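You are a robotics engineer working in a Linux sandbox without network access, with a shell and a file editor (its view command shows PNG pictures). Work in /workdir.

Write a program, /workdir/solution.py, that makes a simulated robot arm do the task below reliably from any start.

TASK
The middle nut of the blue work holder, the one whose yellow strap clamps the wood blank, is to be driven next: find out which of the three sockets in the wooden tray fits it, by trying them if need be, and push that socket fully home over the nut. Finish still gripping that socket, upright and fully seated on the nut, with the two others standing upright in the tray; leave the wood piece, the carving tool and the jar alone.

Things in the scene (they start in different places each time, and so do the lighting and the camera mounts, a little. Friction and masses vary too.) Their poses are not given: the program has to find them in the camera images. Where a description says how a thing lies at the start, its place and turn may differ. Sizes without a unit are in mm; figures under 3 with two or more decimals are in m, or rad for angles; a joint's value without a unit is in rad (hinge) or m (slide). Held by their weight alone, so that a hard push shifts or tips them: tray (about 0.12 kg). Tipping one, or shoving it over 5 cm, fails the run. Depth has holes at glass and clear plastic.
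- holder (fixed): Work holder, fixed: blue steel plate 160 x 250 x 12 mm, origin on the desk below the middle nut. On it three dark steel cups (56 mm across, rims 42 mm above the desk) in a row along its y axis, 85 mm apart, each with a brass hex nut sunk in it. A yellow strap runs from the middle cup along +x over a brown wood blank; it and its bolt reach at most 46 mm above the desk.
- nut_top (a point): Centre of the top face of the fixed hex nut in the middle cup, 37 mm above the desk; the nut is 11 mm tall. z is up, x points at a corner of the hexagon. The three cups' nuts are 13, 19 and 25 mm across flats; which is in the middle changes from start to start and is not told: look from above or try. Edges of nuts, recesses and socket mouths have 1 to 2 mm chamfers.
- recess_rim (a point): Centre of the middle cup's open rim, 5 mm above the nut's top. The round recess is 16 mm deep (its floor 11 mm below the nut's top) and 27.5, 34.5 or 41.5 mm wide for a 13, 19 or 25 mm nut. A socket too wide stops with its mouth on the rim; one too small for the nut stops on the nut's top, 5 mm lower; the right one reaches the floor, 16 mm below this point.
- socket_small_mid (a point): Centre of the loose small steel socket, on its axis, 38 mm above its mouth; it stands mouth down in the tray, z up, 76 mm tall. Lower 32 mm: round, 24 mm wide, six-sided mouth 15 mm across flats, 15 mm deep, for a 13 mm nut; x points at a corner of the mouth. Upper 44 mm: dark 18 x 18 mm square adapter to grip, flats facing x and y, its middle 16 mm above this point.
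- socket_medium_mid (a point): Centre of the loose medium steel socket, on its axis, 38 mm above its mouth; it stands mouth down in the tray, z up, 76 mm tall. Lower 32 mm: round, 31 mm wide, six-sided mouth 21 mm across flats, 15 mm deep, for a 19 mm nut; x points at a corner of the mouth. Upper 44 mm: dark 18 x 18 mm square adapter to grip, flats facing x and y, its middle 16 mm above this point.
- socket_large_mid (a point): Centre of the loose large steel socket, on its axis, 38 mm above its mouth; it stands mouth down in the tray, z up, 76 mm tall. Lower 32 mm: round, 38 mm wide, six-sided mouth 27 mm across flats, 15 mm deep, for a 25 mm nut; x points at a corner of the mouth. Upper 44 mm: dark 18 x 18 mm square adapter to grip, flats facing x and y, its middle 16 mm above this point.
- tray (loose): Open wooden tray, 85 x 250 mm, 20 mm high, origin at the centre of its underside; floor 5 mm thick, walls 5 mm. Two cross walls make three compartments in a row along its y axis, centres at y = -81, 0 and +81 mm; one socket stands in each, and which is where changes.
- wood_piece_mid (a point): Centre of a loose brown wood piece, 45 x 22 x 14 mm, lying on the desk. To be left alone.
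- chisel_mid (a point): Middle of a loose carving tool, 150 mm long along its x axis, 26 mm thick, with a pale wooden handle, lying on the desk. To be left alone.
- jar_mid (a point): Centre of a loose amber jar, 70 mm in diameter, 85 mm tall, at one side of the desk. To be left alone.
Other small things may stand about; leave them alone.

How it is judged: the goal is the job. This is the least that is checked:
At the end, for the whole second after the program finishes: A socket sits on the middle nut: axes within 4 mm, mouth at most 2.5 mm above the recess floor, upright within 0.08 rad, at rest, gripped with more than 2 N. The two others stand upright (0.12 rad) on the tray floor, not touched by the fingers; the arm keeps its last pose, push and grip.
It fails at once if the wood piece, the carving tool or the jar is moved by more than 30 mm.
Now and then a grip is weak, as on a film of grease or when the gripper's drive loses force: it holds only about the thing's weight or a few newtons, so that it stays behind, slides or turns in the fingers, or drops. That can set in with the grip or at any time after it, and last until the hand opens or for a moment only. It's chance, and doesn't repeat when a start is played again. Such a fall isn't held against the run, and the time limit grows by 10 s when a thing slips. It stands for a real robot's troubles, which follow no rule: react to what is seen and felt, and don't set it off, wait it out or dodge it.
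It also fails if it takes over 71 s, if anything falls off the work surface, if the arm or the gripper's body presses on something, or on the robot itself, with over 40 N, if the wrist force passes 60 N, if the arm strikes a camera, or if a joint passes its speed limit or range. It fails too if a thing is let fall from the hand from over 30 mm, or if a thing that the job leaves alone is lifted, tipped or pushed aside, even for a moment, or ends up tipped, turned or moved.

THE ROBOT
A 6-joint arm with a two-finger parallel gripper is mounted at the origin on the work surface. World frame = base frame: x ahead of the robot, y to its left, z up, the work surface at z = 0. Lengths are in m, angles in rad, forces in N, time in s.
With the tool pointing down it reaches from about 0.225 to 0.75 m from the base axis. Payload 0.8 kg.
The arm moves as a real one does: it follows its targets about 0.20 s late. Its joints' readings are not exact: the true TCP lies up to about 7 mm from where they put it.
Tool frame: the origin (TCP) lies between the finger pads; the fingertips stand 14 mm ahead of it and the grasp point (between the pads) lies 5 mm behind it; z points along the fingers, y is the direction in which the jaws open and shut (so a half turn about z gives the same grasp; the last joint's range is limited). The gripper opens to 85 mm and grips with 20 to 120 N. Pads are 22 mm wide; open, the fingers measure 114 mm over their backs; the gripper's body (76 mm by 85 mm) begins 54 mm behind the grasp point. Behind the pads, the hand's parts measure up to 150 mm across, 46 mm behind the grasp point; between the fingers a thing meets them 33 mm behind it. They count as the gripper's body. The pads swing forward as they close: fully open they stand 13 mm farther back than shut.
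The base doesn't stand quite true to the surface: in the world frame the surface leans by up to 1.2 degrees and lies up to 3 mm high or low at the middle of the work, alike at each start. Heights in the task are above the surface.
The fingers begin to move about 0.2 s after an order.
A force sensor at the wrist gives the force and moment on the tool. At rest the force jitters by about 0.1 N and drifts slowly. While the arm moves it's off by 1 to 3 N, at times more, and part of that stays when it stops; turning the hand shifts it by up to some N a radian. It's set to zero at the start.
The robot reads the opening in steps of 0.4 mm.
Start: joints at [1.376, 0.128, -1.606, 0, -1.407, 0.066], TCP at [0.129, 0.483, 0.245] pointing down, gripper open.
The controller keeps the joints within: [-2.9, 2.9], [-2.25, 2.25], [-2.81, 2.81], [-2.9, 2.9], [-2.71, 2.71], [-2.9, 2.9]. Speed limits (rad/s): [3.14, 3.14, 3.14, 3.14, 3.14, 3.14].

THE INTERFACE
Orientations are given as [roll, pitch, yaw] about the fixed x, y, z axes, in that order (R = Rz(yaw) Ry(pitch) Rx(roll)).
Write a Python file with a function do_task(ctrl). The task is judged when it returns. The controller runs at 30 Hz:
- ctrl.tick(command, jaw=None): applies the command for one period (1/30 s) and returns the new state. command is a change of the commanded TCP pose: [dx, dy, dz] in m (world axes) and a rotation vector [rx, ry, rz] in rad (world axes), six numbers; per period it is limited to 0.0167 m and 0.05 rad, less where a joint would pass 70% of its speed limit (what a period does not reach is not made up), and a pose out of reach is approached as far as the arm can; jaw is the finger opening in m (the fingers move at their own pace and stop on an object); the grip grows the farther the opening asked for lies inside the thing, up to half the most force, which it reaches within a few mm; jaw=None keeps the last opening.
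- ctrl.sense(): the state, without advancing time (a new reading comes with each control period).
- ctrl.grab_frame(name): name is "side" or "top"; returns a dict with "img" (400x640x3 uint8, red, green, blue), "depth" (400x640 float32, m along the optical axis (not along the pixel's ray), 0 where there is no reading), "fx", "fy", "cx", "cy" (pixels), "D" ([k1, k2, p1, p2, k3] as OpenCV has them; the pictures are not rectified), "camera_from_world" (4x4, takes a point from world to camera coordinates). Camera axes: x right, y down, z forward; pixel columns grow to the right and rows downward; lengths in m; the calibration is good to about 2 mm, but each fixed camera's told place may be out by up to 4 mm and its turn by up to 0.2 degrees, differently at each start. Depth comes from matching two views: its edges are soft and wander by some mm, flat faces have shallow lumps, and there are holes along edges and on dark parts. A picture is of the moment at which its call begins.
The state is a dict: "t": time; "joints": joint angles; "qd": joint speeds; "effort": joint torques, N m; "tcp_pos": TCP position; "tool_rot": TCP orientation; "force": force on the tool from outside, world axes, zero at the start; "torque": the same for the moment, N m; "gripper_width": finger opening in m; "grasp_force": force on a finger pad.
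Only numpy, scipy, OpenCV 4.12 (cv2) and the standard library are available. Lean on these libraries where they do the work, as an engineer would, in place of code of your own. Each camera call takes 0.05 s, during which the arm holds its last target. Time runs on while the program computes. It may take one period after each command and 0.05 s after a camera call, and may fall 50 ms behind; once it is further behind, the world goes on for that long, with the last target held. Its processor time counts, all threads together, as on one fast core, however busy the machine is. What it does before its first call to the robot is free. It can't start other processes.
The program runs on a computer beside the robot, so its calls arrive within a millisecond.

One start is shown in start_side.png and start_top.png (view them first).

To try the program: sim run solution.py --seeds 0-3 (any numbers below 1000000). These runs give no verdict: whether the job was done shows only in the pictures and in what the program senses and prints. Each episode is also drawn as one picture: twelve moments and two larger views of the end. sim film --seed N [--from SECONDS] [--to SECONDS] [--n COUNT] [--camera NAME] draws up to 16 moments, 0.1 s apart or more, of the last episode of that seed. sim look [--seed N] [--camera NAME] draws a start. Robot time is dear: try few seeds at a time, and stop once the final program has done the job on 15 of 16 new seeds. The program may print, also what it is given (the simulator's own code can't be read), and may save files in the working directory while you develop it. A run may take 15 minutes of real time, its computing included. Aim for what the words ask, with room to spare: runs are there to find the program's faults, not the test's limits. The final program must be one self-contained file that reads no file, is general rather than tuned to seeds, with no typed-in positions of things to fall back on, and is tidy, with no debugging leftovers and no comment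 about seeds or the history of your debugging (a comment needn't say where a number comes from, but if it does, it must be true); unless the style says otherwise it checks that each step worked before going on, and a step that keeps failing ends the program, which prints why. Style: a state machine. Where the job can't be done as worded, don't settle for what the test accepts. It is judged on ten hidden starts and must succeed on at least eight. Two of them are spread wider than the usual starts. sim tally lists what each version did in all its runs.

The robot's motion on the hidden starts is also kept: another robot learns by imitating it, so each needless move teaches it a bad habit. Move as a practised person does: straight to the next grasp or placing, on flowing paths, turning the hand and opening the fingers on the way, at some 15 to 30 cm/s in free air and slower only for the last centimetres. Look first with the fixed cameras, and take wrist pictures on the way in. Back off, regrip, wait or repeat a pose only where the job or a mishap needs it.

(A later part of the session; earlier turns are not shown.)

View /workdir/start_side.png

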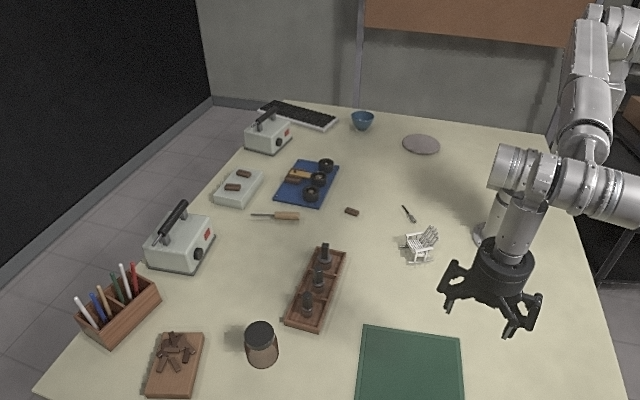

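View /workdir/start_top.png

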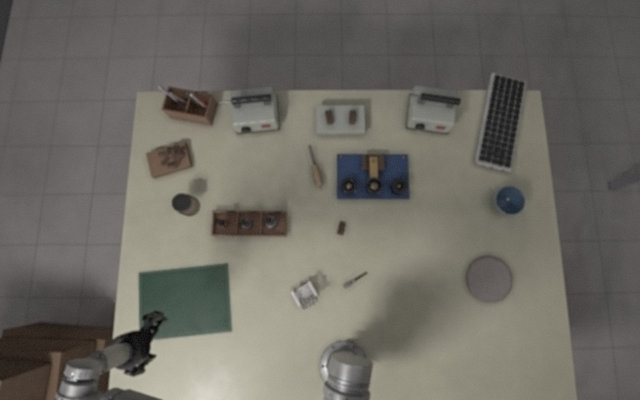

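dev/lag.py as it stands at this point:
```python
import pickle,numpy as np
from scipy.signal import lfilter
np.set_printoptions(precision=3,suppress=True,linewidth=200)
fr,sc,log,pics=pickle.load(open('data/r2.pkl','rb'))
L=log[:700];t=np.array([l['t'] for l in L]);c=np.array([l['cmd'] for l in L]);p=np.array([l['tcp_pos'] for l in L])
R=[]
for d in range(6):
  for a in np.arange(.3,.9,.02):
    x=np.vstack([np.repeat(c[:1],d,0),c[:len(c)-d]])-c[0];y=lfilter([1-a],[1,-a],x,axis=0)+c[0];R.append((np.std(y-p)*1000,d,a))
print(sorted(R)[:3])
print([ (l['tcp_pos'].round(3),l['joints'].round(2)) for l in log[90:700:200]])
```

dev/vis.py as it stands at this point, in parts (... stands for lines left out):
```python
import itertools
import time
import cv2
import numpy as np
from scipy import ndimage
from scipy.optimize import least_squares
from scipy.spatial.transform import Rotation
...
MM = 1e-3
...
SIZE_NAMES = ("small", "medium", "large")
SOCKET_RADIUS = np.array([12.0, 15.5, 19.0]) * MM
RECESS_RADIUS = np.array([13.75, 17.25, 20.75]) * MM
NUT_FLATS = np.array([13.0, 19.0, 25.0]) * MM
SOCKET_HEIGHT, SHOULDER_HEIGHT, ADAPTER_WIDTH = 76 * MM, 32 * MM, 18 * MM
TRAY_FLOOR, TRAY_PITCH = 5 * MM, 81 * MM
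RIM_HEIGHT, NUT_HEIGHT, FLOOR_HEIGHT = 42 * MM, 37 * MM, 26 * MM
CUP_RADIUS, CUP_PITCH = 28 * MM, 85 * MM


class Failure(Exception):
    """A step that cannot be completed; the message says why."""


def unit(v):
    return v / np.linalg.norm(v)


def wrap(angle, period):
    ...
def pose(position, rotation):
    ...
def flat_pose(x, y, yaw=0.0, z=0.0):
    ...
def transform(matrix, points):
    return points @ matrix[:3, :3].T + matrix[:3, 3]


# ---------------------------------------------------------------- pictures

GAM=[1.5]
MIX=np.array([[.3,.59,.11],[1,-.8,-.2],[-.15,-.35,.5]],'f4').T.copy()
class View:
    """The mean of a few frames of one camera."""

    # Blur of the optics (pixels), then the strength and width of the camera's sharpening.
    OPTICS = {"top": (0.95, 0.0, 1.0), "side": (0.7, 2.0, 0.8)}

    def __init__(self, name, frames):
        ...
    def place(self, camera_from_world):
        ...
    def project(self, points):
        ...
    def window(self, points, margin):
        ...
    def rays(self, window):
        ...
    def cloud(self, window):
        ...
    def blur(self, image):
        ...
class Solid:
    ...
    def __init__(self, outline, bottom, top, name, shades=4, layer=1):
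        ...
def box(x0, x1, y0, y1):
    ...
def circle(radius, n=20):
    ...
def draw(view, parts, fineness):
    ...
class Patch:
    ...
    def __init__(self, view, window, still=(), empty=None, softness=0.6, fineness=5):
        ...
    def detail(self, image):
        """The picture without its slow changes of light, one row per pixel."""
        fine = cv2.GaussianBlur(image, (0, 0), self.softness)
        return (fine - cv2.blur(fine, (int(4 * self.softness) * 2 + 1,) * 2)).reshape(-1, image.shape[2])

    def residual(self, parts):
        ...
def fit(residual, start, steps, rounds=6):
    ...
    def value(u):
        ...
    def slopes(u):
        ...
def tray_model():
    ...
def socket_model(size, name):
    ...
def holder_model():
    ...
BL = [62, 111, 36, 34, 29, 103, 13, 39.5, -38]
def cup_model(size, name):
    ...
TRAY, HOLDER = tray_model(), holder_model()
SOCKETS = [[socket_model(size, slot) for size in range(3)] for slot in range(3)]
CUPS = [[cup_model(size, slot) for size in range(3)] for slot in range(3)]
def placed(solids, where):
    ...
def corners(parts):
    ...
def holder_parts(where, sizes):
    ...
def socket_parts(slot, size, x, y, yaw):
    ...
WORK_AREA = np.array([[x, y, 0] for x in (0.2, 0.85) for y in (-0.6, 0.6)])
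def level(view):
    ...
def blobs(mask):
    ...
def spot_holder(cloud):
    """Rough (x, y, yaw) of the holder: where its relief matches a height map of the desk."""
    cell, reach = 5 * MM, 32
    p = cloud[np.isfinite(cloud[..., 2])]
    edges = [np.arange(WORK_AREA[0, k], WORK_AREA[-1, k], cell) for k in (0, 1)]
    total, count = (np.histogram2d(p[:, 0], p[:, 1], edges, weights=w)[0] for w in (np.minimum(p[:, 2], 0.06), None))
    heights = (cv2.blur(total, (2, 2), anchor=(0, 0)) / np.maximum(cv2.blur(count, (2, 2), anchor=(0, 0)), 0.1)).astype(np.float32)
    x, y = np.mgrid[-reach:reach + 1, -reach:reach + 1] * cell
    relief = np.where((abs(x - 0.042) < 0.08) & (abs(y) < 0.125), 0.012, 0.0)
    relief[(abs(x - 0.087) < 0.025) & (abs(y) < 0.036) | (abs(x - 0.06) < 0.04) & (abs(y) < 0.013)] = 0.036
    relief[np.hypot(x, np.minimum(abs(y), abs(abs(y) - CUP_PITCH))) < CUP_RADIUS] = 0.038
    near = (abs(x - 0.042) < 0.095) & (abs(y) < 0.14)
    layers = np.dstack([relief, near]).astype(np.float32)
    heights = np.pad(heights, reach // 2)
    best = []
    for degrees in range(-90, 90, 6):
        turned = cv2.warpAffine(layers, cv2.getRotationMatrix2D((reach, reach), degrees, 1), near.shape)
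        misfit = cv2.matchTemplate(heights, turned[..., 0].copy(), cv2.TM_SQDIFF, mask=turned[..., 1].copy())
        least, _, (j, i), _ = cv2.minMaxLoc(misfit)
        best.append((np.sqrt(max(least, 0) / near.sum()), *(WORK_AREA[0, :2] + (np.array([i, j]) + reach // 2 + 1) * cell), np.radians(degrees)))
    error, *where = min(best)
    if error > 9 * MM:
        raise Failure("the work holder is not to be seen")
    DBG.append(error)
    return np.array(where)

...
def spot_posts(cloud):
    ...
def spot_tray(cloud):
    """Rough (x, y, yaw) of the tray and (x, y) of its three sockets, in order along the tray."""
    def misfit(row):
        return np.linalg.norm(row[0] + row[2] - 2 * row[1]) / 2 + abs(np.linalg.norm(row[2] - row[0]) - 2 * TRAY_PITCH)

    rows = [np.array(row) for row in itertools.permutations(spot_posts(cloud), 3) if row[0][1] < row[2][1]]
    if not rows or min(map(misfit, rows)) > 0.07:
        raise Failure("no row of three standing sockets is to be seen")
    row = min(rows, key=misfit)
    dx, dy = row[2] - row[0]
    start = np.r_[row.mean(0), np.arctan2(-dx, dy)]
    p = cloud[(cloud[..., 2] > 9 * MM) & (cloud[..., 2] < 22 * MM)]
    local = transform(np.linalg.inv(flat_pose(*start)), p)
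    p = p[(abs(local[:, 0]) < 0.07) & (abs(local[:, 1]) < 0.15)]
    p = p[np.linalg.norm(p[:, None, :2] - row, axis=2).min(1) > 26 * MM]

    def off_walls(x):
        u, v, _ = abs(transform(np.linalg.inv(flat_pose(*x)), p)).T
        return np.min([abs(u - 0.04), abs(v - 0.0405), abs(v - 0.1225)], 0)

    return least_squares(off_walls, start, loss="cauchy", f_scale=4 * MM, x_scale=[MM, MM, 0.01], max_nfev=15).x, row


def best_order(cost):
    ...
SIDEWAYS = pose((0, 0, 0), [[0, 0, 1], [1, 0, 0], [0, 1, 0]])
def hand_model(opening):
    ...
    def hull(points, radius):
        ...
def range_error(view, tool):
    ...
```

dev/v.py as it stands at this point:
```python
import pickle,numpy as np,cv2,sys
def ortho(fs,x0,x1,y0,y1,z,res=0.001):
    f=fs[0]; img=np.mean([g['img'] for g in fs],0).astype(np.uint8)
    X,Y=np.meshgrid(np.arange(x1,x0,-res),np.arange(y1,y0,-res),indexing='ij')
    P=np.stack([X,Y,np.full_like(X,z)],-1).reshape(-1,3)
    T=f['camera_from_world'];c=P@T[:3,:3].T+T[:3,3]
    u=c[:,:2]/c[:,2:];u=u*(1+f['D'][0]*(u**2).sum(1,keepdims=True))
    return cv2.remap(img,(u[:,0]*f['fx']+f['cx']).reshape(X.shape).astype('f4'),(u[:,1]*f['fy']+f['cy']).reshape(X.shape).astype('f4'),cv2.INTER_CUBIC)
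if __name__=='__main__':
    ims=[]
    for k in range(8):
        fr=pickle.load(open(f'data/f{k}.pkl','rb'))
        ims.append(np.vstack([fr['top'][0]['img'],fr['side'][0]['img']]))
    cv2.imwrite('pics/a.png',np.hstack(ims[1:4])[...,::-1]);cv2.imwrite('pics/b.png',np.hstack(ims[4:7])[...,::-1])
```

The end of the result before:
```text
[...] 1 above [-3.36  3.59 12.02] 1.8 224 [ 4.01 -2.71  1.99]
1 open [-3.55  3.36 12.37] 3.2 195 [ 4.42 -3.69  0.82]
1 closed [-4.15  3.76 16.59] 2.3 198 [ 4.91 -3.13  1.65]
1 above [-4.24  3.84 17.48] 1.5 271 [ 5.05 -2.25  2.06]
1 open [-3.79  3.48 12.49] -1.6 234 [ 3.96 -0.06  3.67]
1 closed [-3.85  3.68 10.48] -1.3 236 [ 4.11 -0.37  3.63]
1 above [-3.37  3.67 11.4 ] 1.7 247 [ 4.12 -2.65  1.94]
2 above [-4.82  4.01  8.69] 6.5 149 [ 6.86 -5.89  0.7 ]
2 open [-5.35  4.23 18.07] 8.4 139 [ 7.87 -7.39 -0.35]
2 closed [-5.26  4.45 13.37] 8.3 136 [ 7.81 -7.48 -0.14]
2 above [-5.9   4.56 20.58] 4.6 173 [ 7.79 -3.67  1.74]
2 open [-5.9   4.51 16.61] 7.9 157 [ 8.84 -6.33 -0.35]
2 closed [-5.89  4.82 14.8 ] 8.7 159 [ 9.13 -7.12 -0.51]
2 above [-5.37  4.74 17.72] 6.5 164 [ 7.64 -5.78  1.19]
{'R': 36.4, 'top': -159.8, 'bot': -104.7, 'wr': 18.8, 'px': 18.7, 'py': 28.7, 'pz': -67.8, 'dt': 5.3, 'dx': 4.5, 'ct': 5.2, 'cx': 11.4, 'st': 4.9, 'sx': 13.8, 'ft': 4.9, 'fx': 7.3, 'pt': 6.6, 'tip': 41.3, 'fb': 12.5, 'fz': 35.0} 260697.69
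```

```bash
cd /workdir; export OPENBLAS_NUM_THREADS=1; sed -i 's/r2.pkl/r1.pkl/' dev/lag.py; python3 dev/lag.py | head -1
cat > solution.py <<'E'
"""Put the socket that fits on the middle nut of the work holder.

The fixed cameras tell the sizes of nuts and sockets and where they are: simple solid models are
drawn and matched to the pictures. The side camera also sights the hand on its way in, since the
joints don't tell its place well enough. The last millimetres are done by feel.

Things are placed in the desk frame: the side camera's world, levelled so that the desk is z = 0.
"""
import itertools
import time
from dataclasses import dataclass

import cv2
import numpy as np
from scipy import ndimage
from scipy.optimize import least_squares
from scipy.spatial.transform import Rotation

cv2.setNumThreads(1)
MM = 1e-3
DT = 1 / 30
UP = np.array([0.0, 0.0, 1.0])

# Sizes are numbered 0, 1, 2.
SIZE_NAMES = ("small", "medium", "large")
SOCKET_RADIUS = np.array([12.0, 15.5, 19.0]) * MM
RECESS_RADIUS = np.array([13.75, 17.25, 20.75]) * MM
NUT_FLATS = np.array([13.0, 19.0, 25.0]) * MM
SOCKET_HEIGHT, SHOULDER_HEIGHT = 76 * MM, 32 * MM
TRAY_FLOOR, TRAY_PITCH = 5 * MM, 81 * MM
PLATE_HEIGHT, FLOOR_HEIGHT, NUT_HEIGHT, RIM_HEIGHT = 12 * MM, 26 * MM, 37 * MM, 42 * MM
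CUP_RADIUS, CUP_PITCH = 28 * MM, 85 * MM
WORK_AREA = np.array([[x, y, 0] for x in (0.2, 0.85) for y in (-0.6, 0.6)])

GRIP_HEIGHT = 51 * MM                   # TCP above the mouth: the fingertips end just over the shoulder
OPEN_JAW, SHUT_JAW = 44 * MM, 6 * MM
HELD_WIDTHS = (16 * MM, 27 * MM)        # the adapter, from across its flats to across its corners
FIRM_GRIP = 25.0
CRUISE_SPEED, TURN_SPEED = 0.28, 1.1
LAST_JOINT_RANGE = 2.55


class Failure(Exception):
    """A step that cannot be completed; the message says why."""


def unit(v):
    return v / np.linalg.norm(v)


def wrap(angle, period):
    return (angle + period / 2) % period - period / 2


def pose(position, rotation):
    matrix = np.eye(4)
    matrix[:3, :3], matrix[:3, 3] = rotation, position
    return matrix


def flat_pose(x, y, yaw=0.0, z=0.0):
    c, s = np.cos(yaw), np.sin(yaw)
    return pose((x, y, z), [[c, -s, 0], [s, c, 0], [0, 0, 1]])


def transform(matrix, points):
    return points @ matrix[:3, :3].T + matrix[:3, 3]


# ---------------------------------------------------------------- pictures

class View:
    """The mean of a few frames of one camera."""

    # Blur of the optics in pixels, then strength and width of the camera's sharpening.
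    OPTICS = {"top": (0.95, 0.0, 1.0), "side": (0.7, 2.0, 0.8)}
    BRIGHTNESS_AND_TINTS = np.array([[0.3, 1.0, -0.15], [0.59, -0.8, -0.35], [0.11, -0.2, 0.5]], np.float32)

    def __init__(self, name, frames, desk_from_world=np.eye(4)):
        f = frames[0]
        self.name, self.frames = name, frames
        self.K = np.array([[f["fx"], 0, f["cx"]], [0, f["fy"], f["cy"]], [0, 0, 1]])
        self.D = np.asarray(f["D"], float)
        self.desk_from_world = desk_from_world
        self.to_desk = desk_from_world @ np.linalg.inv(f["camera_from_world"])
        self.from_desk = np.linalg.inv(self.to_desk)
        self.eye = self.to_desk[:3, 3]

    def levelled(self):
        """The same view in a frame in which the desk, as this camera sees it, is z = 0."""
        rows, columns = self.window(WORK_AREA, 0)
        p = self.cloud(np.s_[rows.start:rows.stop:2, columns.start:columns.stop:2]).reshape(-1, 3)
        p = p[(abs(p[:, 2]) < 0.03) & (abs(p[:, 0] - 0.5) < 0.27) & (abs(p[:, 1]) < 0.45)]
        a = np.c_[p[:, :2], np.ones(len(p))]
        near = np.ones(len(p), bool)
        for tolerance in np.array([10, 6, 4, 4, 4]) * MM:
            plane = np.linalg.lstsq(a[near], p[near, 2], rcond=None)[0]
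            near = abs(a @ plane - p[:, 2]) < tolerance
        lean = Rotation.from_rotvec([-plane[1], plane[0], 0]).as_matrix()
        return View(self.name, self.frames, pose((0, 0, -plane[2]), lean))

    def rgb(self, window):
        return np.mean([f["img"][window] for f in self.frames], 0, dtype=np.float32)

    def image(self, window):
        """Brightness and two tints, with part of the gamma undone so that edges blur evenly."""
        return (self.rgb(window) ** 1.5 / 15) @ self.BRIGHTNESS_AND_TINTS

    def depth(self, window):
        """Mean depth, NaN where no frame has a reading."""
        depths = np.array([f["depth"][window] for f in self.frames])
        readings = np.sum(depths > 0, 0)
        return depths.sum(0) / np.where(readings, readings, np.nan)

    def project(self, points):
        p = transform(self.from_desk, points)
        p = p[..., :2] / p[..., 2:]
        r2 = np.sum(p * p, -1, keepdims=True)
        k1, k2, _, _, k3 = self.D
        return p * (1 + r2 * (k1 + r2 * (k2 + r2 * k3))) * self.K[[0, 1], [0, 1]] + self.K[:2, 2]

    def window(self, points, margin):
        """Rows and columns of the box around some points."""
        uv = self.project(points)
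        size = np.array(self.frames[0]["depth"].shape[::-1])
        lo = np.clip(uv.min(0) - margin, 0, size - 2).astype(int)
        hi = np.clip(uv.max(0) + margin + 1, lo + 2, size).astype(int)
        return np.s_[lo[1]:hi[1], lo[0]:hi[0]]

    def rays(self, window):
        """Direction of each pixel, scaled to unit depth."""
        v, u = np.mgrid[window]
        xy = cv2.undistortPoints(np.stack([u, v], -1).reshape(-1, 1, 2).astype(np.float32), self.K, self.D)
        return np.dstack([xy.reshape(*u.shape, 2), np.ones(u.shape)]) @ self.to_desk[:3, :3].T

    def cloud(self, window):
        return self.eye + self.rays(window) * self.depth(window)[..., None]

    def axes(self, point):
        """Rows: right and up in the picture at a point, and away from the camera."""
        away = unit(point - self.eye)
        right = unit(np.cross(away, UP))
        return np.array([right, np.cross(right, away), away])

    def blur(self, image):
        sigma, gain, width = self.OPTICS[self.name]
        image = cv2.GaussianBlur(image, (0, 0), sigma)
        return cv2.addWeighted(image, 1 + gain, cv2.GaussianBlur(image, (0, 0), width), -gain, 0) if gain else image


class Solid:
    """A convex prism along z. Faces with the same label are taken to have the same colour."""

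    def __init__(self, outline, bottom, top, name, shades=4, layer=1):
        n = len(outline)
        i = np.arange(n)
        j = (i + 1) % n
        edge = outline[j] - outline
        self.vertices = np.c_[np.tile(outline, (2, 1)), np.repeat([bottom, top], n)]
        self.faces = list(np.c_[i, j, j + n, i + n]) + [i, i + n]
        self.normals = np.vstack([np.c_[edge[:, 1], -edge[:, 0], np.zeros(n)], -UP, UP])
        self.anchors = np.r_[i, 0, n]
        self.labels = [(name, k * shades // n) for k in range(n)] + [(name, "cap")] * 2
        self.layer = layer


def placed(solids, where):
    """A model is a list of parts, each a solid and its pose."""
    return [(solid, where) for solid in solids]


def moved(parts, matrix):
    return [(solid, matrix @ where) for solid, where in parts]


def corners(parts):
    return np.vstack([transform(where, solid.vertices) for solid, where in parts])


class Patch:
    """The piece of a picture around a model, to be compared with drawings of it.

    Only the model's shape counts: each face gets the colour that suits the picture best. What the
    model leaves uncovered has one colour too, or is taken from a view of the scene without it."""

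    def __init__(self, view, around, margin, still=(), empty=None, softness=0.6, fineness=4):
        self.view, self.softness, self.fineness = view, softness, fineness
        window = view.window(corners(around), margin)
        self.image = view.image(window)
        self.empty = None if empty is None else empty.image(window)
        self.shape = self.image.shape[:2]
        self.origin = np.array([window[1].start, window[0].start])
        self.pixel = np.arange(np.prod(self.shape)).reshape(self.shape).repeat(fineness, 0).repeat(fineness, 1)
        self.still = self.outlines(still)

    def outlines(self, parts):
        """Per solid: its place in the drawing order and its visible faces as (label, polygon)."""
        drawn = []
        for solid, where in parts:
            points = transform(where, solid.vertices)
            uv = self.view.project(points) - self.origin + 0.5
            if np.any(uv.max(0) < 0) or np.any(uv.min(0) > self.shape[::-1]):
                continue
            uv = np.round(uv * self.fineness * 16 - 8).astype(np.int32)
            facing = np.sum((solid.normals @ where[:3, :3].T) * (self.view.eye - points[solid.anchors]), 1) > 0
            drawn.append(((solid.layer, -np.linalg.norm(points.mean(0) - self.view.eye)),
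                          [(solid.labels[k], uv[solid.faces[k]]) for k in np.flatnonzero(facing)]))
        return drawn

    def detail(self, image):
        """The picture without its slow changes of light, one row per pixel."""
        fine = cv2.GaussianBlur(image, (0, 0), self.softness)
        return (fine - cv2.blur(fine, (int(4 * self.softness) * 2 + 1,) * 2)).reshape(-1, image.shape[2])

    def residual(self, parts):
        canvas = np.zeros(self.pixel.shape, np.uint8)
        index = {}
        for _, faces in sorted(self.still + self.outlines(parts), key=lambda d: d[0]):
            for label, polygon in faces:
                cv2.fillConvexPoly(canvas, polygon, index.setdefault(label, len(index) + 1), shift=4)
        n = len(index) + 1
        cover = np.bincount((self.pixel * n + canvas).ravel(), minlength=np.prod(self.shape) * n)
        cover = self.view.blur(cover.astype(np.float32).reshape(*self.shape, n) / self.fineness ** 2)
        cover = cover.reshape(*self.shape, n)
        target = self.image if self.empty is None else self.image - cover[..., :1] * self.empty
        cover, target = self.detail(cover), self.detail(target)
        # Faces of one solid are held near to one colour, or slivers could explain any edge.
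        owner = np.array([""] + [name for name, _ in index])
        kin = owner[:, None] == owner
        prior = 0.103 * np.eye(n) - 0.1 * kin / kin.sum(1)
        error = cover @ np.linalg.solve(cover.T @ cover + prior, cover.T @ target).astype(np.float32) - target
        # Shadows and things outside the model count for less than their square.
        return (error / np.sqrt(np.sqrt(1 + np.mean(error ** 2, 1, keepdims=True) / 9))).ravel()


def fit(residual, start, steps, rounds):
    """Least squares with finite differences wide enough for drawn pictures. Returns values and cost."""
    start, steps = np.asarray(start, float), np.asarray(steps, float)

    def value(u):
        return residual(start + u * steps)

    def slopes(u):
        return np.transpose([value(u + e) - value(u - e) for e in np.eye(len(u)) / 2])

    result = least_squares(value, np.zeros(len(start)), slopes, x_scale=4.0, max_nfev=rounds, ftol=1e-3)
    return start + result.x * steps, result.cost


def fit_flat(view, model, start):
    """(x, y, yaw) of a model that lies on the desk, first roughly, then finely."""
    for softness, step, rounds in ((1.5, 3 * MM, 4), (0.7, 1.5 * MM, 2)):
        patch = Patch(view, moved(model, flat_pose(*start)), 5, softness=softness, fineness=3)
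        start, _ = fit(lambda x: patch.residual(moved(model, flat_pose(*x))), start, [step, step, 10 * step], rounds)
    return start


# ---------------------------------------------------------------- models

def box(x0, x1, y0, y1):
    return np.array([[x0, y0], [x1, y0], [x1, y1], [x0, y1]]) * MM


def circle(radius, n=20):
    """A polygon with the circle's area."""
    step = 2 * np.pi / n
    return np.c_[np.cos(np.arange(n) * step), np.sin(np.arange(n) * step)] * radius * np.sqrt(step / np.sin(step))


def tray_model():
    walls = [box(x, x + 5, y, y + 250 / 3) for x in (-42.5, 37.5) for y in np.arange(3) * 250 / 3 - 125]
    walls += [box(-37.5, 37.5, y, y + 5) for y in (-125, -43, 38, 120)]
    floor = Solid(box(-42.5, 42.5, -125, 125), 0, TRAY_FLOOR, "floor", layer=0)
    floor.labels[:4] = [("wall", k) for k in range(4)]
    return placed([floor] + [Solid(w, TRAY_FLOOR, 20 * MM, "wall") for w in walls], np.eye(4))


def socket_model(size):
    """Round part and adapter. Both look a little slimmer in the pictures than they are."""
    name = SIZE_NAMES[size]
    return (Solid(circle(SOCKET_RADIUS[size] - 0.4 * MM), 0, SHOULDER_HEIGHT, name + " body", shades=5),
            Solid(circle(SOCKET_RADIUS[size] - 0.8 * MM), SHOULDER_HEIGHT, SHOULDER_HEIGHT, name + " shoulder", 1, 1.5),
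            Solid(box(-8.3, 8.3, -8.3, 8.3), SHOULDER_HEIGHT, SOCKET_HEIGHT, name + " adapter", layer=2))


def plate_model():
    return placed([Solid(box(-38, 122, -125, 125), 0, PLATE_HEIGHT, "plate", layer=0),
                   Solid(box(62, 111, -36, 36), PLATE_HEIGHT, 34 * MM, "blank", layer=0.3),
                   Solid(box(29, 103, -13, 13), 34 * MM, 39.5 * MM, "strap", layer=0.6)], np.eye(4))


def cup_model(place, size):
    """The cup at place 0, 1 or 2 along the holder, with a nut of the given size."""
    return placed([Solid(circle(CUP_RADIUS), PLATE_HEIGHT, RIM_HEIGHT, f"cup {place}", shades=5),
                   Solid(circle(RECESS_RADIUS[size]), RIM_HEIGHT, RIM_HEIGHT, f"recess {place}", 1, 2),
                   Solid(circle(NUT_FLATS[size] * 0.525), NUT_HEIGHT, NUT_HEIGHT, f"nut {place}", 1, 3)],
                  flat_pose(0, (place - 1) * CUP_PITCH))


def holder_model(sizes):
    return sum((cup_model(place, size) for place, size in enumerate(sizes)), plate_model())


def hand_model(opening):
    """The gripper in the tool frame: a round body and two four-bar fingers. Numbers are in mm."""
    def link(a, b, radius):
        ends = np.vstack([a + circle(radius, 8), b + circle(radius, 8)]).astype(np.float32)
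        return cv2.convexHull(ends)[:, 0] * MM

    gap = opening / MM / 2
    inner, outer = np.array([13.2, -87.7]), np.array([30.6, -93.7])
    swing = np.arccos((gap + 7.5 - inner[0]) / 57.5)
    knuckle = inner + 57.5 * np.array([np.cos(swing), np.sin(swing)])
    heel = knuckle + (18, -6.5)
    elbow = outer + 31.8 * np.array([np.cos(swing - 1.0), np.sin(swing - 1.0)])
    finger = [(link(outer, elbow, 5.3), 4.5, "hand"), (link(elbow, heel, 5.2), 11.4, "hand"),
              (link(inner, knuckle, 4.9), 13.8, "hand"), (link(heel, knuckle, 4.9), 7.3, "hand"),
              (box(gap + 6, gap + 12.5, knuckle[1], knuckle[1] + 35), 8, "hand"),
              (box(gap, gap + 6.6, knuckle[1] + 7, knuckle[1] + 41.3), 11, "pad")]
    parts = placed([Solid(circle(18.8 * MM), -0.2, -0.16, "wrist", shades=10, layer=6),
                    Solid(circle(36.4 * MM), -0.16, -0.105, "hand", layer=5),
                    Solid(box(-18.7, 18.7, -28.7, 28.7), -0.105, -0.068, "hand", layer=4)], np.eye(4))
    sideways = pose((0, 0, 0), [[0, 0, 1], [1, 0, 0], [0, 1, 0]])
    for outline, half_width, name in finger:
        solid = Solid(outline, -half_width * MM, half_width * MM, name, shades=1, layer=3)
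        parts += [(solid, flat_pose(0, 0, turn) @ sideways) for turn in (0, np.pi)]
    return parts


SOCKET_SOLIDS = [socket_model(size) for size in range(3)]


@dataclass
class Socket:
    """A standing socket: the centre of its mouth and the turn of its adapter."""
    size: int
    mouth: np.ndarray
    yaw: float = 0.6

    def model(self, shift=(0, 0), yaw=None):
        *round_part, adapter = SOCKET_SOLIDS[self.size]
        x, y = self.mouth[:2] + shift
        return (placed(round_part, flat_pose(x, y, 0, self.mouth[2]))
                + placed([adapter], flat_pose(x, y, self.yaw if yaw is None else yaw, self.mouth[2])))


# ---------------------------------------------------------------- finding things

def spot_holder(cloud):
    """Rough (x, y, yaw) of the holder: where its relief matches a height map of the desk."""
    cell, reach = 7 * MM, 24
    p = cloud[np.isfinite(cloud[..., 2])]
    edges = [np.arange(WORK_AREA[0, k] - 0.1, WORK_AREA[-1, k] + 0.1, cell) for k in (0, 1)]
    total, count = (np.histogram2d(p[:, 0], p[:, 1], edges, weights=w)[0] for w in (np.clip(p[:, 2], 0, 0.06), None))
    heights = (total / np.maximum(count, 1) / MM).astype(np.float32)
    x, y = np.mgrid[-reach:reach + 1, -reach:reach + 1] * cell / MM
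    relief = np.where((abs(x - 42) < 80) & (abs(y) < 125), 12, 0)
    relief[(abs(x - 87) < 25) & (abs(y) < 36) | (abs(x - 60) < 40) & (abs(y) < 13)] = 36
    relief[np.hypot(x, np.minimum(abs(y), abs(abs(y) - 85))) < 28] = 38
    layers = np.dstack([relief, (abs(x - 42) < 95) & (abs(y) < 140)]).astype(np.float32)

    def match(degrees):
        turn = cv2.getRotationMatrix2D((reach, reach), float(degrees), 1)
        model, near = cv2.split(cv2.warpAffine(layers, turn, x.shape))
        squares = (cv2.matchTemplate(heights ** 2, near, cv2.TM_CCORR)
                   - 2 * cv2.matchTemplate(heights, model, cv2.TM_CCORR) + np.sum(model ** 2))
        least, _, (j, i), _ = cv2.minMaxLoc(squares / near.sum())
        return least, edges[0][i + reach] + cell / 2, edges[1][j + reach] + cell / 2, degrees

    rough = min(map(match, range(-90, 91, 12)))[3]
    mean_square, *centre, degrees = min(map(match, range(rough - 6, rough + 7, 3)))
    if mean_square > 9 ** 2:
        raise Failure("the work holder is not to be seen")
    return np.r_[centre, np.radians(degrees)]


def spot_posts(cloud):
    """Top of every slim thing that is about as tall as a standing socket."""
    labels, _ = ndimage.label(cloud[..., 2] > 55 * MM)
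    posts = []
    for blob in ndimage.value_indices(labels, ignore_value=0).values():
        p = cloud[blob]
        top = p[:, 2].max()
        if 10 < len(p) < 150 and 0.066 < top < 0.095:
            posts.append(np.r_[p[p[:, 2] > top - 12 * MM, :2].mean(0), top])
    return np.reshape(posts, (-1, 3))


def spot_tray(cloud):
    """Rough (x, y, yaw) of the tray, and (x, y) of its three sockets."""
    def misfit(row):
        return np.linalg.norm(row[0] + row[2] - 2 * row[1]) / 2 + abs(np.linalg.norm(row[2] - row[0]) - 2 * TRAY_PITCH)

    rows = [np.array(row) for row in itertools.permutations(spot_posts(cloud)[:, :2], 3) if row[0][1] < row[2][1]]
    if not rows or min(map(misfit, rows)) > 0.07:
        raise Failure("no row of three standing sockets is to be seen")
    row = min(rows, key=misfit)
    dx, dy = row[2] - row[0]
    start = np.r_[row.mean(0), np.arctan2(-dx, dy)]
    p = cloud[(cloud[..., 2] > 9 * MM) & (cloud[..., 2] < 22 * MM)]
    p = p[np.all(abs(transform(np.linalg.inv(flat_pose(*start)), p)[:, :2]) < (0.07, 0.15), 1)]
    p = p[np.linalg.norm(p[:, None, :2] - row, axis=2).min(1) > 26 * MM]

    def off_walls(x):
        u, v, _ = abs(transform(np.linalg.inv(flat_pose(*x)), p)).T
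        return np.min([abs(u - 0.04), abs(v - 0.0405), abs(v - 0.1225)], 0)

    return least_squares(off_walls, start, loss="cauchy", f_scale=4 * MM, x_scale=[MM, MM, 0.01], max_nfev=15).x, row


def socket_sizes(top, tray, places):
    """Rank the sockets by how much of the brown tray floor they hide from above."""
    window = top.window(corners(moved(tray_model(), flat_pose(*tray))), 2)
    rays, rgb = top.rays(window), top.rgb(window)
    points = top.eye + rays * (28 * MM - top.eye[2]) / rays[..., 2:]
    inside = np.all(abs(transform(np.linalg.inv(flat_pose(*tray)), points)[..., :2]) < (0.036, 0.118), -1)
    redness = (rgb @ (1, -0.7, -0.3) / (rgb.sum(2) + 1))[inside]
    steel, wood = np.percentile(redness, (1, 60))
    grey = np.clip(2 * (wood - redness) / (wood - steel) - 0.4, 0, 1)
    areas = [grey[np.linalg.norm(points[inside][:, :2] - place, axis=1) < 26 * MM].sum() for place in places]
    return np.argsort(np.argsort(areas))


def nut_sizes(top, holder):
    """The sizes of the three nuts, each used once, that match the picture best."""
    where = flat_pose(*holder)
    cost = np.zeros((3, 3))
    for place in range(3):
        patch = Patch(top, moved(cup_model(place, 0), where), 0, moved(plate_model(), where))
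        for size in range(3):
            cup = moved(cup_model(place, size), where)
            cost[place, size] = fit(lambda d: patch.residual(moved(cup, flat_pose(*d))), (0, 0), (MM, MM), 3)[1]
    return min(itertools.permutations(range(3)), key=lambda sizes: np.log(cost[range(3), sizes]).sum())


def range_error(view, tool):
    """How much farther from the camera the gripper's round body is than at this tool pose."""
    window = view.window(transform(tool, np.array([[0, 0, -0.16], [0, 0, -0.118]])), 20)
    to_tool = np.linalg.inv(tool)
    eye, rays = transform(to_tool, view.eye), view.rays(window) @ to_tool[:3, :3].T
    a, b = np.sum(rays[..., :2] ** 2, -1), rays[..., :2] @ eye[:2]
    squared_miss = eye[:2] @ eye[:2] - b * b / a
    depth = -b / a - np.sqrt(np.maximum(0.0375 ** 2 - squared_miss, 0) / a)
    z = eye[2] + depth * rays[..., 2]
    error = (view.depth(window) - depth) * np.linalg.norm(rays, axis=-1)
    error = error[(squared_miss < 0.028 ** 2) & (z > -0.156) & (z < -0.12) & (abs(error) < 0.025)]
    return np.median(error) if len(error) > 30 else None


class Scene:
    """What the two cameras show of holder, tray and sockets before the arm moves."""

    def __init__(self, top, side):
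        self.top, self.side = top, side = top.levelled(), side.levelled()
        self.cloud = top.cloud(top.window(WORK_AREA, 0))

        holder_from_top = fit_flat(top, holder_model((1, 1, 1)), spot_holder(self.cloud))
        self.nuts = nut_sizes(top, holder_from_top)
        self.holder = fit_flat(side, holder_model(self.nuts), holder_from_top)

        tray_from_top, places = spot_tray(self.cloud)
        sizes = socket_sizes(top, tray_from_top, places)
        self.sockets = sorted((Socket(size, np.r_[place, TRAY_FLOOR]) for size, place in zip(sizes, places)),
                              key=lambda s: s.size)
        filled = tray_model() + moved(sum((s.model() for s in self.sockets), []), np.linalg.inv(flat_pose(*tray_from_top)))
        self.tray = fit_flat(side, filled, tray_from_top)
        self.top_shift = (tray_from_top - self.tray)[:2]
        if max(np.linalg.norm(self.top_shift), np.linalg.norm((holder_from_top - self.holder)[:2])) > 20 * MM:
            raise Failure("the two cameras disagree on where tray and holder are")
        for socket in self.sockets:
            socket.mouth[:2] -= self.top_shift

    def surroundings(self, socket):
        return sum((s.model() for s in self.sockets if s is not socket),
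                   moved(tray_model(), flat_pose(*self.tray)) + moved(holder_model(self.nuts), flat_pose(*self.holder)))

    def measure(self, socket, top, side):
        """Refine a standing socket's place and find the turn of its adapter."""
        views = ((top, self.top_shift), (side, np.zeros(2)))
        still = self.surroundings(socket)

        def comparison(margin, softness):
            patches = [(Patch(view, socket.model(shift), margin, moved(still, flat_pose(*shift)), None, softness, 8), shift)
                       for view, shift in views]
            return lambda d, yaw=None: np.concatenate([p.residual(socket.model(shift + d, yaw)) for p, shift in patches])

        socket.mouth[:2] += fit(comparison(4, 1.0), (0, 0), (2 * MM, 2 * MM), 4)[0]
        residual = comparison(2, 0.5)
        yaws = np.radians(np.arange(0, 90, 7.5))
        shifts, costs = zip(*(fit(lambda d: residual(d, yaw), (0, 0), (1.2 * MM, 1.2 * MM), 2) for yaw in yaws))
        weights = (min(costs) / np.array(costs)) ** 40
        socket.yaw = np.angle(weights @ np.exp(4j * yaws)) / 4
        socket.mouth[:2] += weights @ shifts / weights.sum()

    def clear_height(self, start, end):
        """Height at which a socket's mouth passes over everything between two places."""
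        p = self.cloud[self.cloud[..., 2] > 0.03]
        along = np.clip((p[:, :2] - start[:2]) @ (end - start)[:2] / max(np.sum((end - start)[:2] ** 2), 1e-6), 0, 1)
        aside = np.linalg.norm(p[:, :2] - start[:2] - along[:, None] * (end - start)[:2], axis=1)
        in_the_way = (aside < 0.055) & (np.linalg.norm(p[:, :2] - start[:2], axis=1) > 0.025)
        return p[in_the_way, 2].max(initial=0.046) + 16 * MM


# ---------------------------------------------------------------- moving

class Arm:
    """Drives the hand's (x, y, z, yaw) by smooth strokes, which add up where they overlap."""

    def __init__(self, ctrl):
        self.ctrl = ctrl
        self.state = ctrl.sense()
        self.target = np.r_[self.state["tcp_pos"], self.state["tool_rot"][2]]
        self.strokes = []
        self.jaw = None
        self.ticked_at = time.process_time()

    @property
    def position(self):
        return np.asarray(self.state["tcp_pos"])

    @property
    def goal(self):
        """Where the strokes under way will leave the target."""
        return self.target + sum(np.sum(stroke, 0) for stroke in self.strokes)

    @property
    def time_left(self):
        return max(map(len, self.strokes), default=0) * DT

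    def stroke(self, change, speed=CRUISE_SPEED, ramp=0.4, delay=0.0):
        """Add a move that speeds up and slows down over `ramp` seconds. Returns when it will end."""
        cruise = max(np.linalg.norm(change[:3]) / speed, abs(change[3]) / TURN_SPEED, ramp)
        shape = np.convolve(np.ones(round(cruise / DT)), np.hanning(round(ramp / DT) + 2)[1:-1])
        shape = np.r_[np.zeros(max(round(delay / DT), 0)), shape / shape.sum()]
        self.strokes.append(np.outer(shape, change))
        return len(shape) * DT

    def tick(self, nudge=np.zeros(4)):
        step = nudge + sum(stroke[0] for stroke in self.strokes)
        self.strokes = [stroke[1:] for stroke in self.strokes if len(stroke) > 1]
        self.target = self.target + step
        self.state = self.ctrl.tick(np.r_[step[:3], 0, 0, step[3]], self.jaw)
        self.ticked_at = time.process_time()

    def keep_moving(self):
        """To be called often during long computations."""
        if time.process_time() - self.ticked_at > 0.7 * DT:
            self.tick()

    def run(self, until=0.0):
        """Go on until only so many seconds of the strokes are left."""
        while self.time_left > until:
            self.tick()

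    def wait(self, seconds):
        for _ in range(round(seconds / DT)):
            self.tick()

    def wrench(self):
        return np.r_[self.state["force"], self.state["torque"]]

    def holds(self):
        return HELD_WIDTHS[0] < self.state["gripper_width"] < HELD_WIDTHS[1]


class HandEye:
    """Keeps track, with the side camera, of how far the hand is from where the joints put it."""

    def __init__(self, arm, empty):
        self.arm, self.empty = arm, empty
        self.error = np.zeros(3)
        self.roll = 0.0
        self.ranges = []
        self.sighted = False

    def to_robot(self, point):
        """What the joints must read for the TCP to be at a point of the desk frame."""
        return transform(np.linalg.inv(self.empty.desk_from_world), point - self.error)

    def tcp(self):
        return transform(self.empty.desk_from_world, self.arm.position) + self.error

    def sight(self, held=None):
        """Take a picture on the move and update the error.

        With a held socket (at its expected place under the TCP), returns how far it is from there."""
        arm = self.arm
        arm.tick()
        state = arm.state
        view = View("side", [arm.ctrl.grab_frame("side")], self.empty.desk_from_world)
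        arm.tick()
        told = view.desk_from_world @ pose(state["tcp_pos"], Rotation.from_euler("xyz", state["tool_rot"]).as_matrix())
        axes = view.axes(told[:3, 3] + 0.08 * UP)
        hand = hand_model(state["gripper_width"])
        right, up, away = axes @ self.error

        def tool(x):
            return pose(told[:3, 3] + np.r_[x[:2], away] @ axes, Rotation.from_rotvec(x[2] * axes[2]).as_matrix() @ told[:3, :3])

        def compare(patch, parts):
            arm.keep_moving()
            return patch.residual(parts)

        x = np.array([right, up, self.roll])
        for softness, step, rounds in ((1.5, 3 * MM, 3), (0.7, 1.5 * MM, 2))[self.sighted:]:
            patch = Patch(view, moved(hand, tool(x)), 6, empty=self.empty, softness=softness, fineness=3)
            x, _ = fit(lambda x: compare(patch, moved(hand, tool(x))), x, (step, step, 10 * step), rounds)
        farther = range_error(view, tool(x))
        if farther is None or np.linalg.norm(x[:2]) > 25 * MM:
            return None
        self.ranges.append(away + farther)
        away = np.mean(self.ranges)
        self.error, self.roll, self.sighted = np.r_[x[:2], away] @ axes, x[2], True
        if held is None:
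            return None

        socket = Socket(held.size, tool(x)[:3, 3] + held.mouth, state["tool_rot"][2]).model()
        shift = np.zeros(2)
        for softness, step, rounds in ((1.2, 2.5 * MM, 3), (0.6, 1.2 * MM, 2)):
            patch = Patch(view, socket[:2], 6, moved(hand, tool(x)), self.empty, softness, 6)
            shift, _ = fit(lambda d: compare(patch, moved(socket, pose(d[0] * axes[0] + d[1] * UP, np.eye(3)))),
                           shift, (step, step), rounds)
        return shift[0] * axes[0] + shift[1] * UP


# ---------------------------------------------------------------- the job

class Job:
    """The state machine. Each state does one step, checks it and returns the next state."""

    def __init__(self, ctrl):
        self.ctrl = ctrl
        self.arm = Arm(ctrl)

    def run(self):
        state = self.look
        while state:
            print(f"{self.arm.state['t']:5.1f} s  {state.__name__}")
            state = state()

    def views(self):
        return [View(name, [self.ctrl.grab_frame(name) for _ in range(4)]) for name in ("top", "side")]

    def aim(self, point, ramp=0.2):
        """Bend the strokes under way so that they end with the TCP at a point of the desk frame."""
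        self.arm.stroke(np.r_[self.eye.to_robot(point) - self.arm.goal[:3], 0], ramp=ramp)

    def look(self):
        self.scene = scene = Scene(*self.views())
        self.eye = HandEye(self.arm, scene.side)
        self.socket = scene.sockets[scene.nuts[1]]
        scene.measure(self.socket, scene.top, scene.side)
        print(f"         the middle nut takes the {SIZE_NAMES[self.socket.size]} socket")
        return self.reach

    def grip_yaw(self):
        """Jaws on the adapter's flats, across the tray, with the least turn that the last joint allows."""
        across = self.scene.tray[2] + np.pi / 2
        yaws = across + wrap(self.socket.yaw - across, np.pi / 2) + np.pi * np.array([-1, 0, 1])
        bearings = np.array([np.arctan2(p[1], p[0]) for p in (self.socket.mouth, self.scene.holder)])
        return min((y for y in yaws if np.all(abs(bearings - y) < LAST_JOINT_RANGE)), key=lambda y: abs(y - self.arm.goal[3]))

    def reach(self):
        arm, eye = self.arm, self.eye
        grip_point = self.socket.mouth + GRIP_HEIGHT * UP
        drop = 80 * MM
        arm.jaw = OPEN_JAW
        arrival = arm.stroke(np.r_[eye.to_robot(grip_point + drop * UP), self.grip_yaw()] - arm.goal, ramp=0.5)
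        end = arm.stroke(np.r_[-drop * UP, 0], speed=0.11, delay=arrival - 0.3)
        arm.run(until=end - arrival + 0.7)
        eye.ranges.clear()
        while arm.time_left > 0.4:
            eye.sight()
            self.aim(grip_point)
        arm.run()
        arm.wait(0.1)
        return self.grip

    def grip(self):
        arm = self.arm
        arm.jaw = SHUT_JAW
        for _ in range(30):
            arm.tick()
            if arm.state["grasp_force"] > FIRM_GRIP:
                break
        arm.wait(0.1)
        if not arm.holds():
            raise Failure("no grip")
        jaws = flat_pose(0, 0, arm.target[3])[:3, 1]
        offset = self.socket.mouth - self.eye.tcp()
        self.held = Socket(self.socket.size, offset - (offset @ jaws) * jaws)
        return self.carry

    def carry(self):
        arm, eye = self.arm, self.eye
        over_cup = np.r_[self.scene.holder[:2], RIM_HEIGHT + 6 * MM]
        height = self.scene.clear_height(self.socket.mouth, over_cup)
        lifted = arm.stroke(np.r_[(height - self.socket.mouth[2]) * UP, 0], speed=0.2, ramp=0.3)
        arrival = arm.stroke(np.r_[eye.to_robot(np.r_[over_cup[:2], height] - self.held.mouth) - arm.goal[:3], 0],
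                             delay=lifted - 0.3)
        end = arm.stroke(np.r_[(over_cup[2] - height) * UP, 0], speed=0.08, ramp=0.3, delay=arrival - 0.2)
        arm.run(until=end - arrival + 0.7)
        eye.ranges.clear()
        while arm.time_left > 0.25:
            shift = eye.sight(self.held)
            if shift is not None:
                self.held.mouth += shift
            self.aim(over_cup - self.held.mouth)
        arm.run()
        if not arm.holds():
            raise Failure("lost")
        return self.seat

    def seat(self):
        arm = self.arm
        samples = []
        for _ in range(6):
            arm.tick(np.r_[0, 0, -0.3 * MM, 0])
            samples.append(arm.wrench())
        zero = np.mean(samples[2:], 0)
        heights = []
        bearing = np.arctan2(arm.position[1], arm.position[0])
        turn = np.sign(bearing - arm.target[3])
        wrench = np.zeros(6)
        for n in range(240):
            wrench += 0.5 * (arm.wrench() - zero - wrench)
            height = (self.eye.tcp() + self.held.mouth)[2]
            heights.append(height)
            stalled = len(heights) > 5 and heights[-5] - height < 0.35 * MM and wrench[2] > 5
            if stalled and height < FLOOR_HEIGHT + 4.5 * MM:
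                return None
            side = np.linalg.norm(wrench[:2])
            yielding = wrench[:2] * max(side - 0.7, 0) / max(side, 0.7) * 1.2 * MM * DT
            sink = np.clip(arm.position[2] - 2.8 * MM - arm.target[2], -0.7 * MM, 0.7 * MM)
            arm.tick(np.r_[yielding, sink, turn * 0.55 * DT * stalled])
        raise Failure("not seated")


def do_task(ctrl):
    try:
        Job(ctrl).run()
        print("done: the socket is seated on the middle nut")
    except Failure as failure:
        print(f"stopped: {failure}")
E
cat > dev/o.py <<'E'
import pickle,sys;sys.path.insert(0,'.')
from solution import *
import solution as S
np.set_printoptions(precision=1,suppress=True,linewidth=200)
from multiprocessing import Pool
def run(k):
    fr=pickle.load(open(f'data/f{k}.pkl','rb'));t=time.process_time()
    sc=Scene(View('top',fr['top']),View('side',fr['side']));t1=time.process_time()-t;o=[]
    for s in sorted(sc.sockets,key=lambda s:s.mouth[1]):
        m=s.mouth.copy();sc.measure(s,sc.top,sc.side);o.append(f'{s.size} {np.degrees(s.yaw)%90:.0f} {(s.mouth-m)[:2]*1000}')
    return f'{k} {t1:.2f} {(time.process_time()-t-t1)/3:.2f} {sc.nuts} {sc.holder*1000} {sc.top_shift*1000} {o}'
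for r in Pool(3).map(run,range(24)): print(r)
E
python3 dev/o.py
```

```text
[(np.float64(0.38684583719374066), 3, np.float64(0.7400000000000004)), (np.float64(0.41417377807006855), 4, np.float64(0.6400000000000003)), (np.float64(0.4867997032263619), 4, np.float64(0.6600000000000004))]
0 1.93 0.36 (1, 2, 0) [ 474.4  232.  -288.2] [3.6 2. ] ['0 7 [-2.1  0.6]', '2 32 [-1.9  0.3]', '1 38 [ 0.4 -1. ]']
1 1.87 0.35 (1, 2, 0) [ 525.5  339.  -251.7] [0.8 2.3] ['1 56 [1.1 0.2]', '0 19 [ 4.  -1.2]', '2 78 [-1.5 -0.1]']
2 1.34 0.33 (1, 0, 2) [ 546.5 -164.9   49.4] [ 1.2 -5.5] ['1 12 [ 1.2 -0.8]', '0 90 [ 0.7 -0.5]', '2 18 [-0.  -0.6]']
3 1.20 0.34 (2, 1, 0) [ 485.3  141.  -245.3] [-0.1  1.4] ['2 0 [-1.3 -1.2]', '1 41 [ 2.7 -3.4]', '0 20 [3.1 1. ]']
4 1.61 0.33 (2, 0, 1) [ 560.5 -145.3  274.8] [-3.5  3.2] ['0 14 [ 4.2 -1.1]', '2 18 [0.3 1.7]', '1 53 [0.8 1.1]']
5 1.25 0.34 (0, 1, 2) [ 524.8 -180.5 -128. ] [ 1.5 -4. ] ['0 15 [ 1.  -0.6]', '1 14 [1.1 2.6]', '2 69 [1.4 0.1]']
6 1.35 0.34 (2, 1, 0) [473.  209.1 -77.5] [-0.4 -3.8] ['2 21 [ 3.2 -1.1]', '0 75 [ 2.  -2.8]', '1 46 [ 0.9 -3.8]']
7 1.15 0.36 (1, 0, 2) [ 534.  -166.4 -163.6] [-0.2 -5. ] ['0 15 [-1.   2.2]', '2 73 [ 0.4 -1.7]', '1 9 [1.2 2.8]']
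8 1.21 0.36 (2, 1, 0) [417.2 189.7 174. ] [ 0.4 -4.9] ['2 74 [-0.8 -1.2]', '0 88 [-0.2 -3.7]', '1 76 [ 0.5 -1.1]']
9 1.10 0.35 (2, 1, 0) [ 436.3 -275.5  159.9] [ 4.8 -3. ] ['0 52 [-1.1  2.9]', '1 75 [-2.  1.]', '2 64 [-2.9 -0.5]']
10 1.77 0.35 (1, 2, 0) [ 507.4  305.8 -212.2] [ 2.4 -6.2] ['1 30 [ 0.4 -0.7]', '2 17 [-0.  -2.1]', '0 76 [-2.  -1.3]']
11 1.46 0.34 (0, 2, 1) [ 571.7  220.9 -282.8] [-4.1 -5.5] ['1 42 [-1.9  4.8]', '0 80 [ 2.5 -3.1]', '2 24 [2.6 1.3]']
12 1.24 0.35 (2, 1, 0) [ 560.4 -206.9 -183.6] [-2.6  0.1] ['1 9 [-0.3  1. ]', '2 34 [2.6 1.9]', '0 37 [1.6 1.2]']
13 1.38 0.36 (2, 0, 1) [ 470.2 -316.7 -140.2] [7.1 3.2] ['1 33 [ 1.5 -1.3]', '0 73 [ 4.7 -2.6]', '2 67 [ 0.5 -1.2]']
14 1.08 0.35 (0, 2, 1) [ 500.9 -226.3  218.3] [-2.3  1.7] ['0 48 [1.7 0.8]', '2 28 [ 0.1 -0.1]', '1 70 [-0.8  0. ]']
15 1.95 0.37 (2, 1, 0) [ 612.9  365.1 -275.5] [ 4.3 -3.9] ['1 23 [-0.1 -2.3]', '2 76 [-1.3  4.5]', '0 71 [1.6 0.7]']
16 1.18 0.36 (1, 0, 2) [ 455.5 -315.5  -92.5] [-4.  -3.9] ['0 7 [1.1 1.3]', '2 35 [1.5 0.8]', '1 14 [0.3 3. ]']
17 1.36 0.42 (2, 0, 1) [455.3 149.8 -79.6] [-3.4  2.5] ['1 4 [ 2.4 -2.4]', '2 62 [ 0.8 -2.9]', '0 56 [2.  0.7]']
18 1.30 0.35 (2, 1, 0) [ 593.9 -237.7 -245.2] [1.5 0.9] ['0 64 [-1.  -0.3]', '1 8 [-0.4 -1.4]', '2 49 [1.3 1.6]']
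19 1.38 0.39 (0, 2, 1) [ 624.9 -270.1 -256.8] [ 0. -0.] ['1 84 [-0.1 -0.9]', '0 8 [-0.7  1.1]', '2 34 [1.2 0.6]']
20 1.13 0.35 (2, 0, 1) [ 449.3 -232.4   11.2] [-1.1 -6.1] ['1 74 [-2.1  1.8]', '2 9 [ 0.6 -0.7]', '0 17 [1.1 3.4]']
21 1.59 0.36 (0, 2, 1) [ 576.1  293.1 -247.1] [5.6 2.3] ['0 75 [-0.2  1.5]', '1 44 [ 2.  -3.3]', '2 76 [0.7 0.4]']
22 1.10 0.42 (0, 2, 1) [ 545.4 -202.5   92.6] [ 1.2 -3.5] ['2 28 [2.9 0.4]', '0 72 [-1.2  2.6]', '1 20 [1.7 1.8]']
23 1.36 0.34 (1, 2, 0) [ 504.4  170.1 -225.8] [-0.7 -1.7] ['1 82 [ 0.4 -0.3]', '2 88 [-2.3 -2.7]', '0 33 [0.8 3. ]']
```

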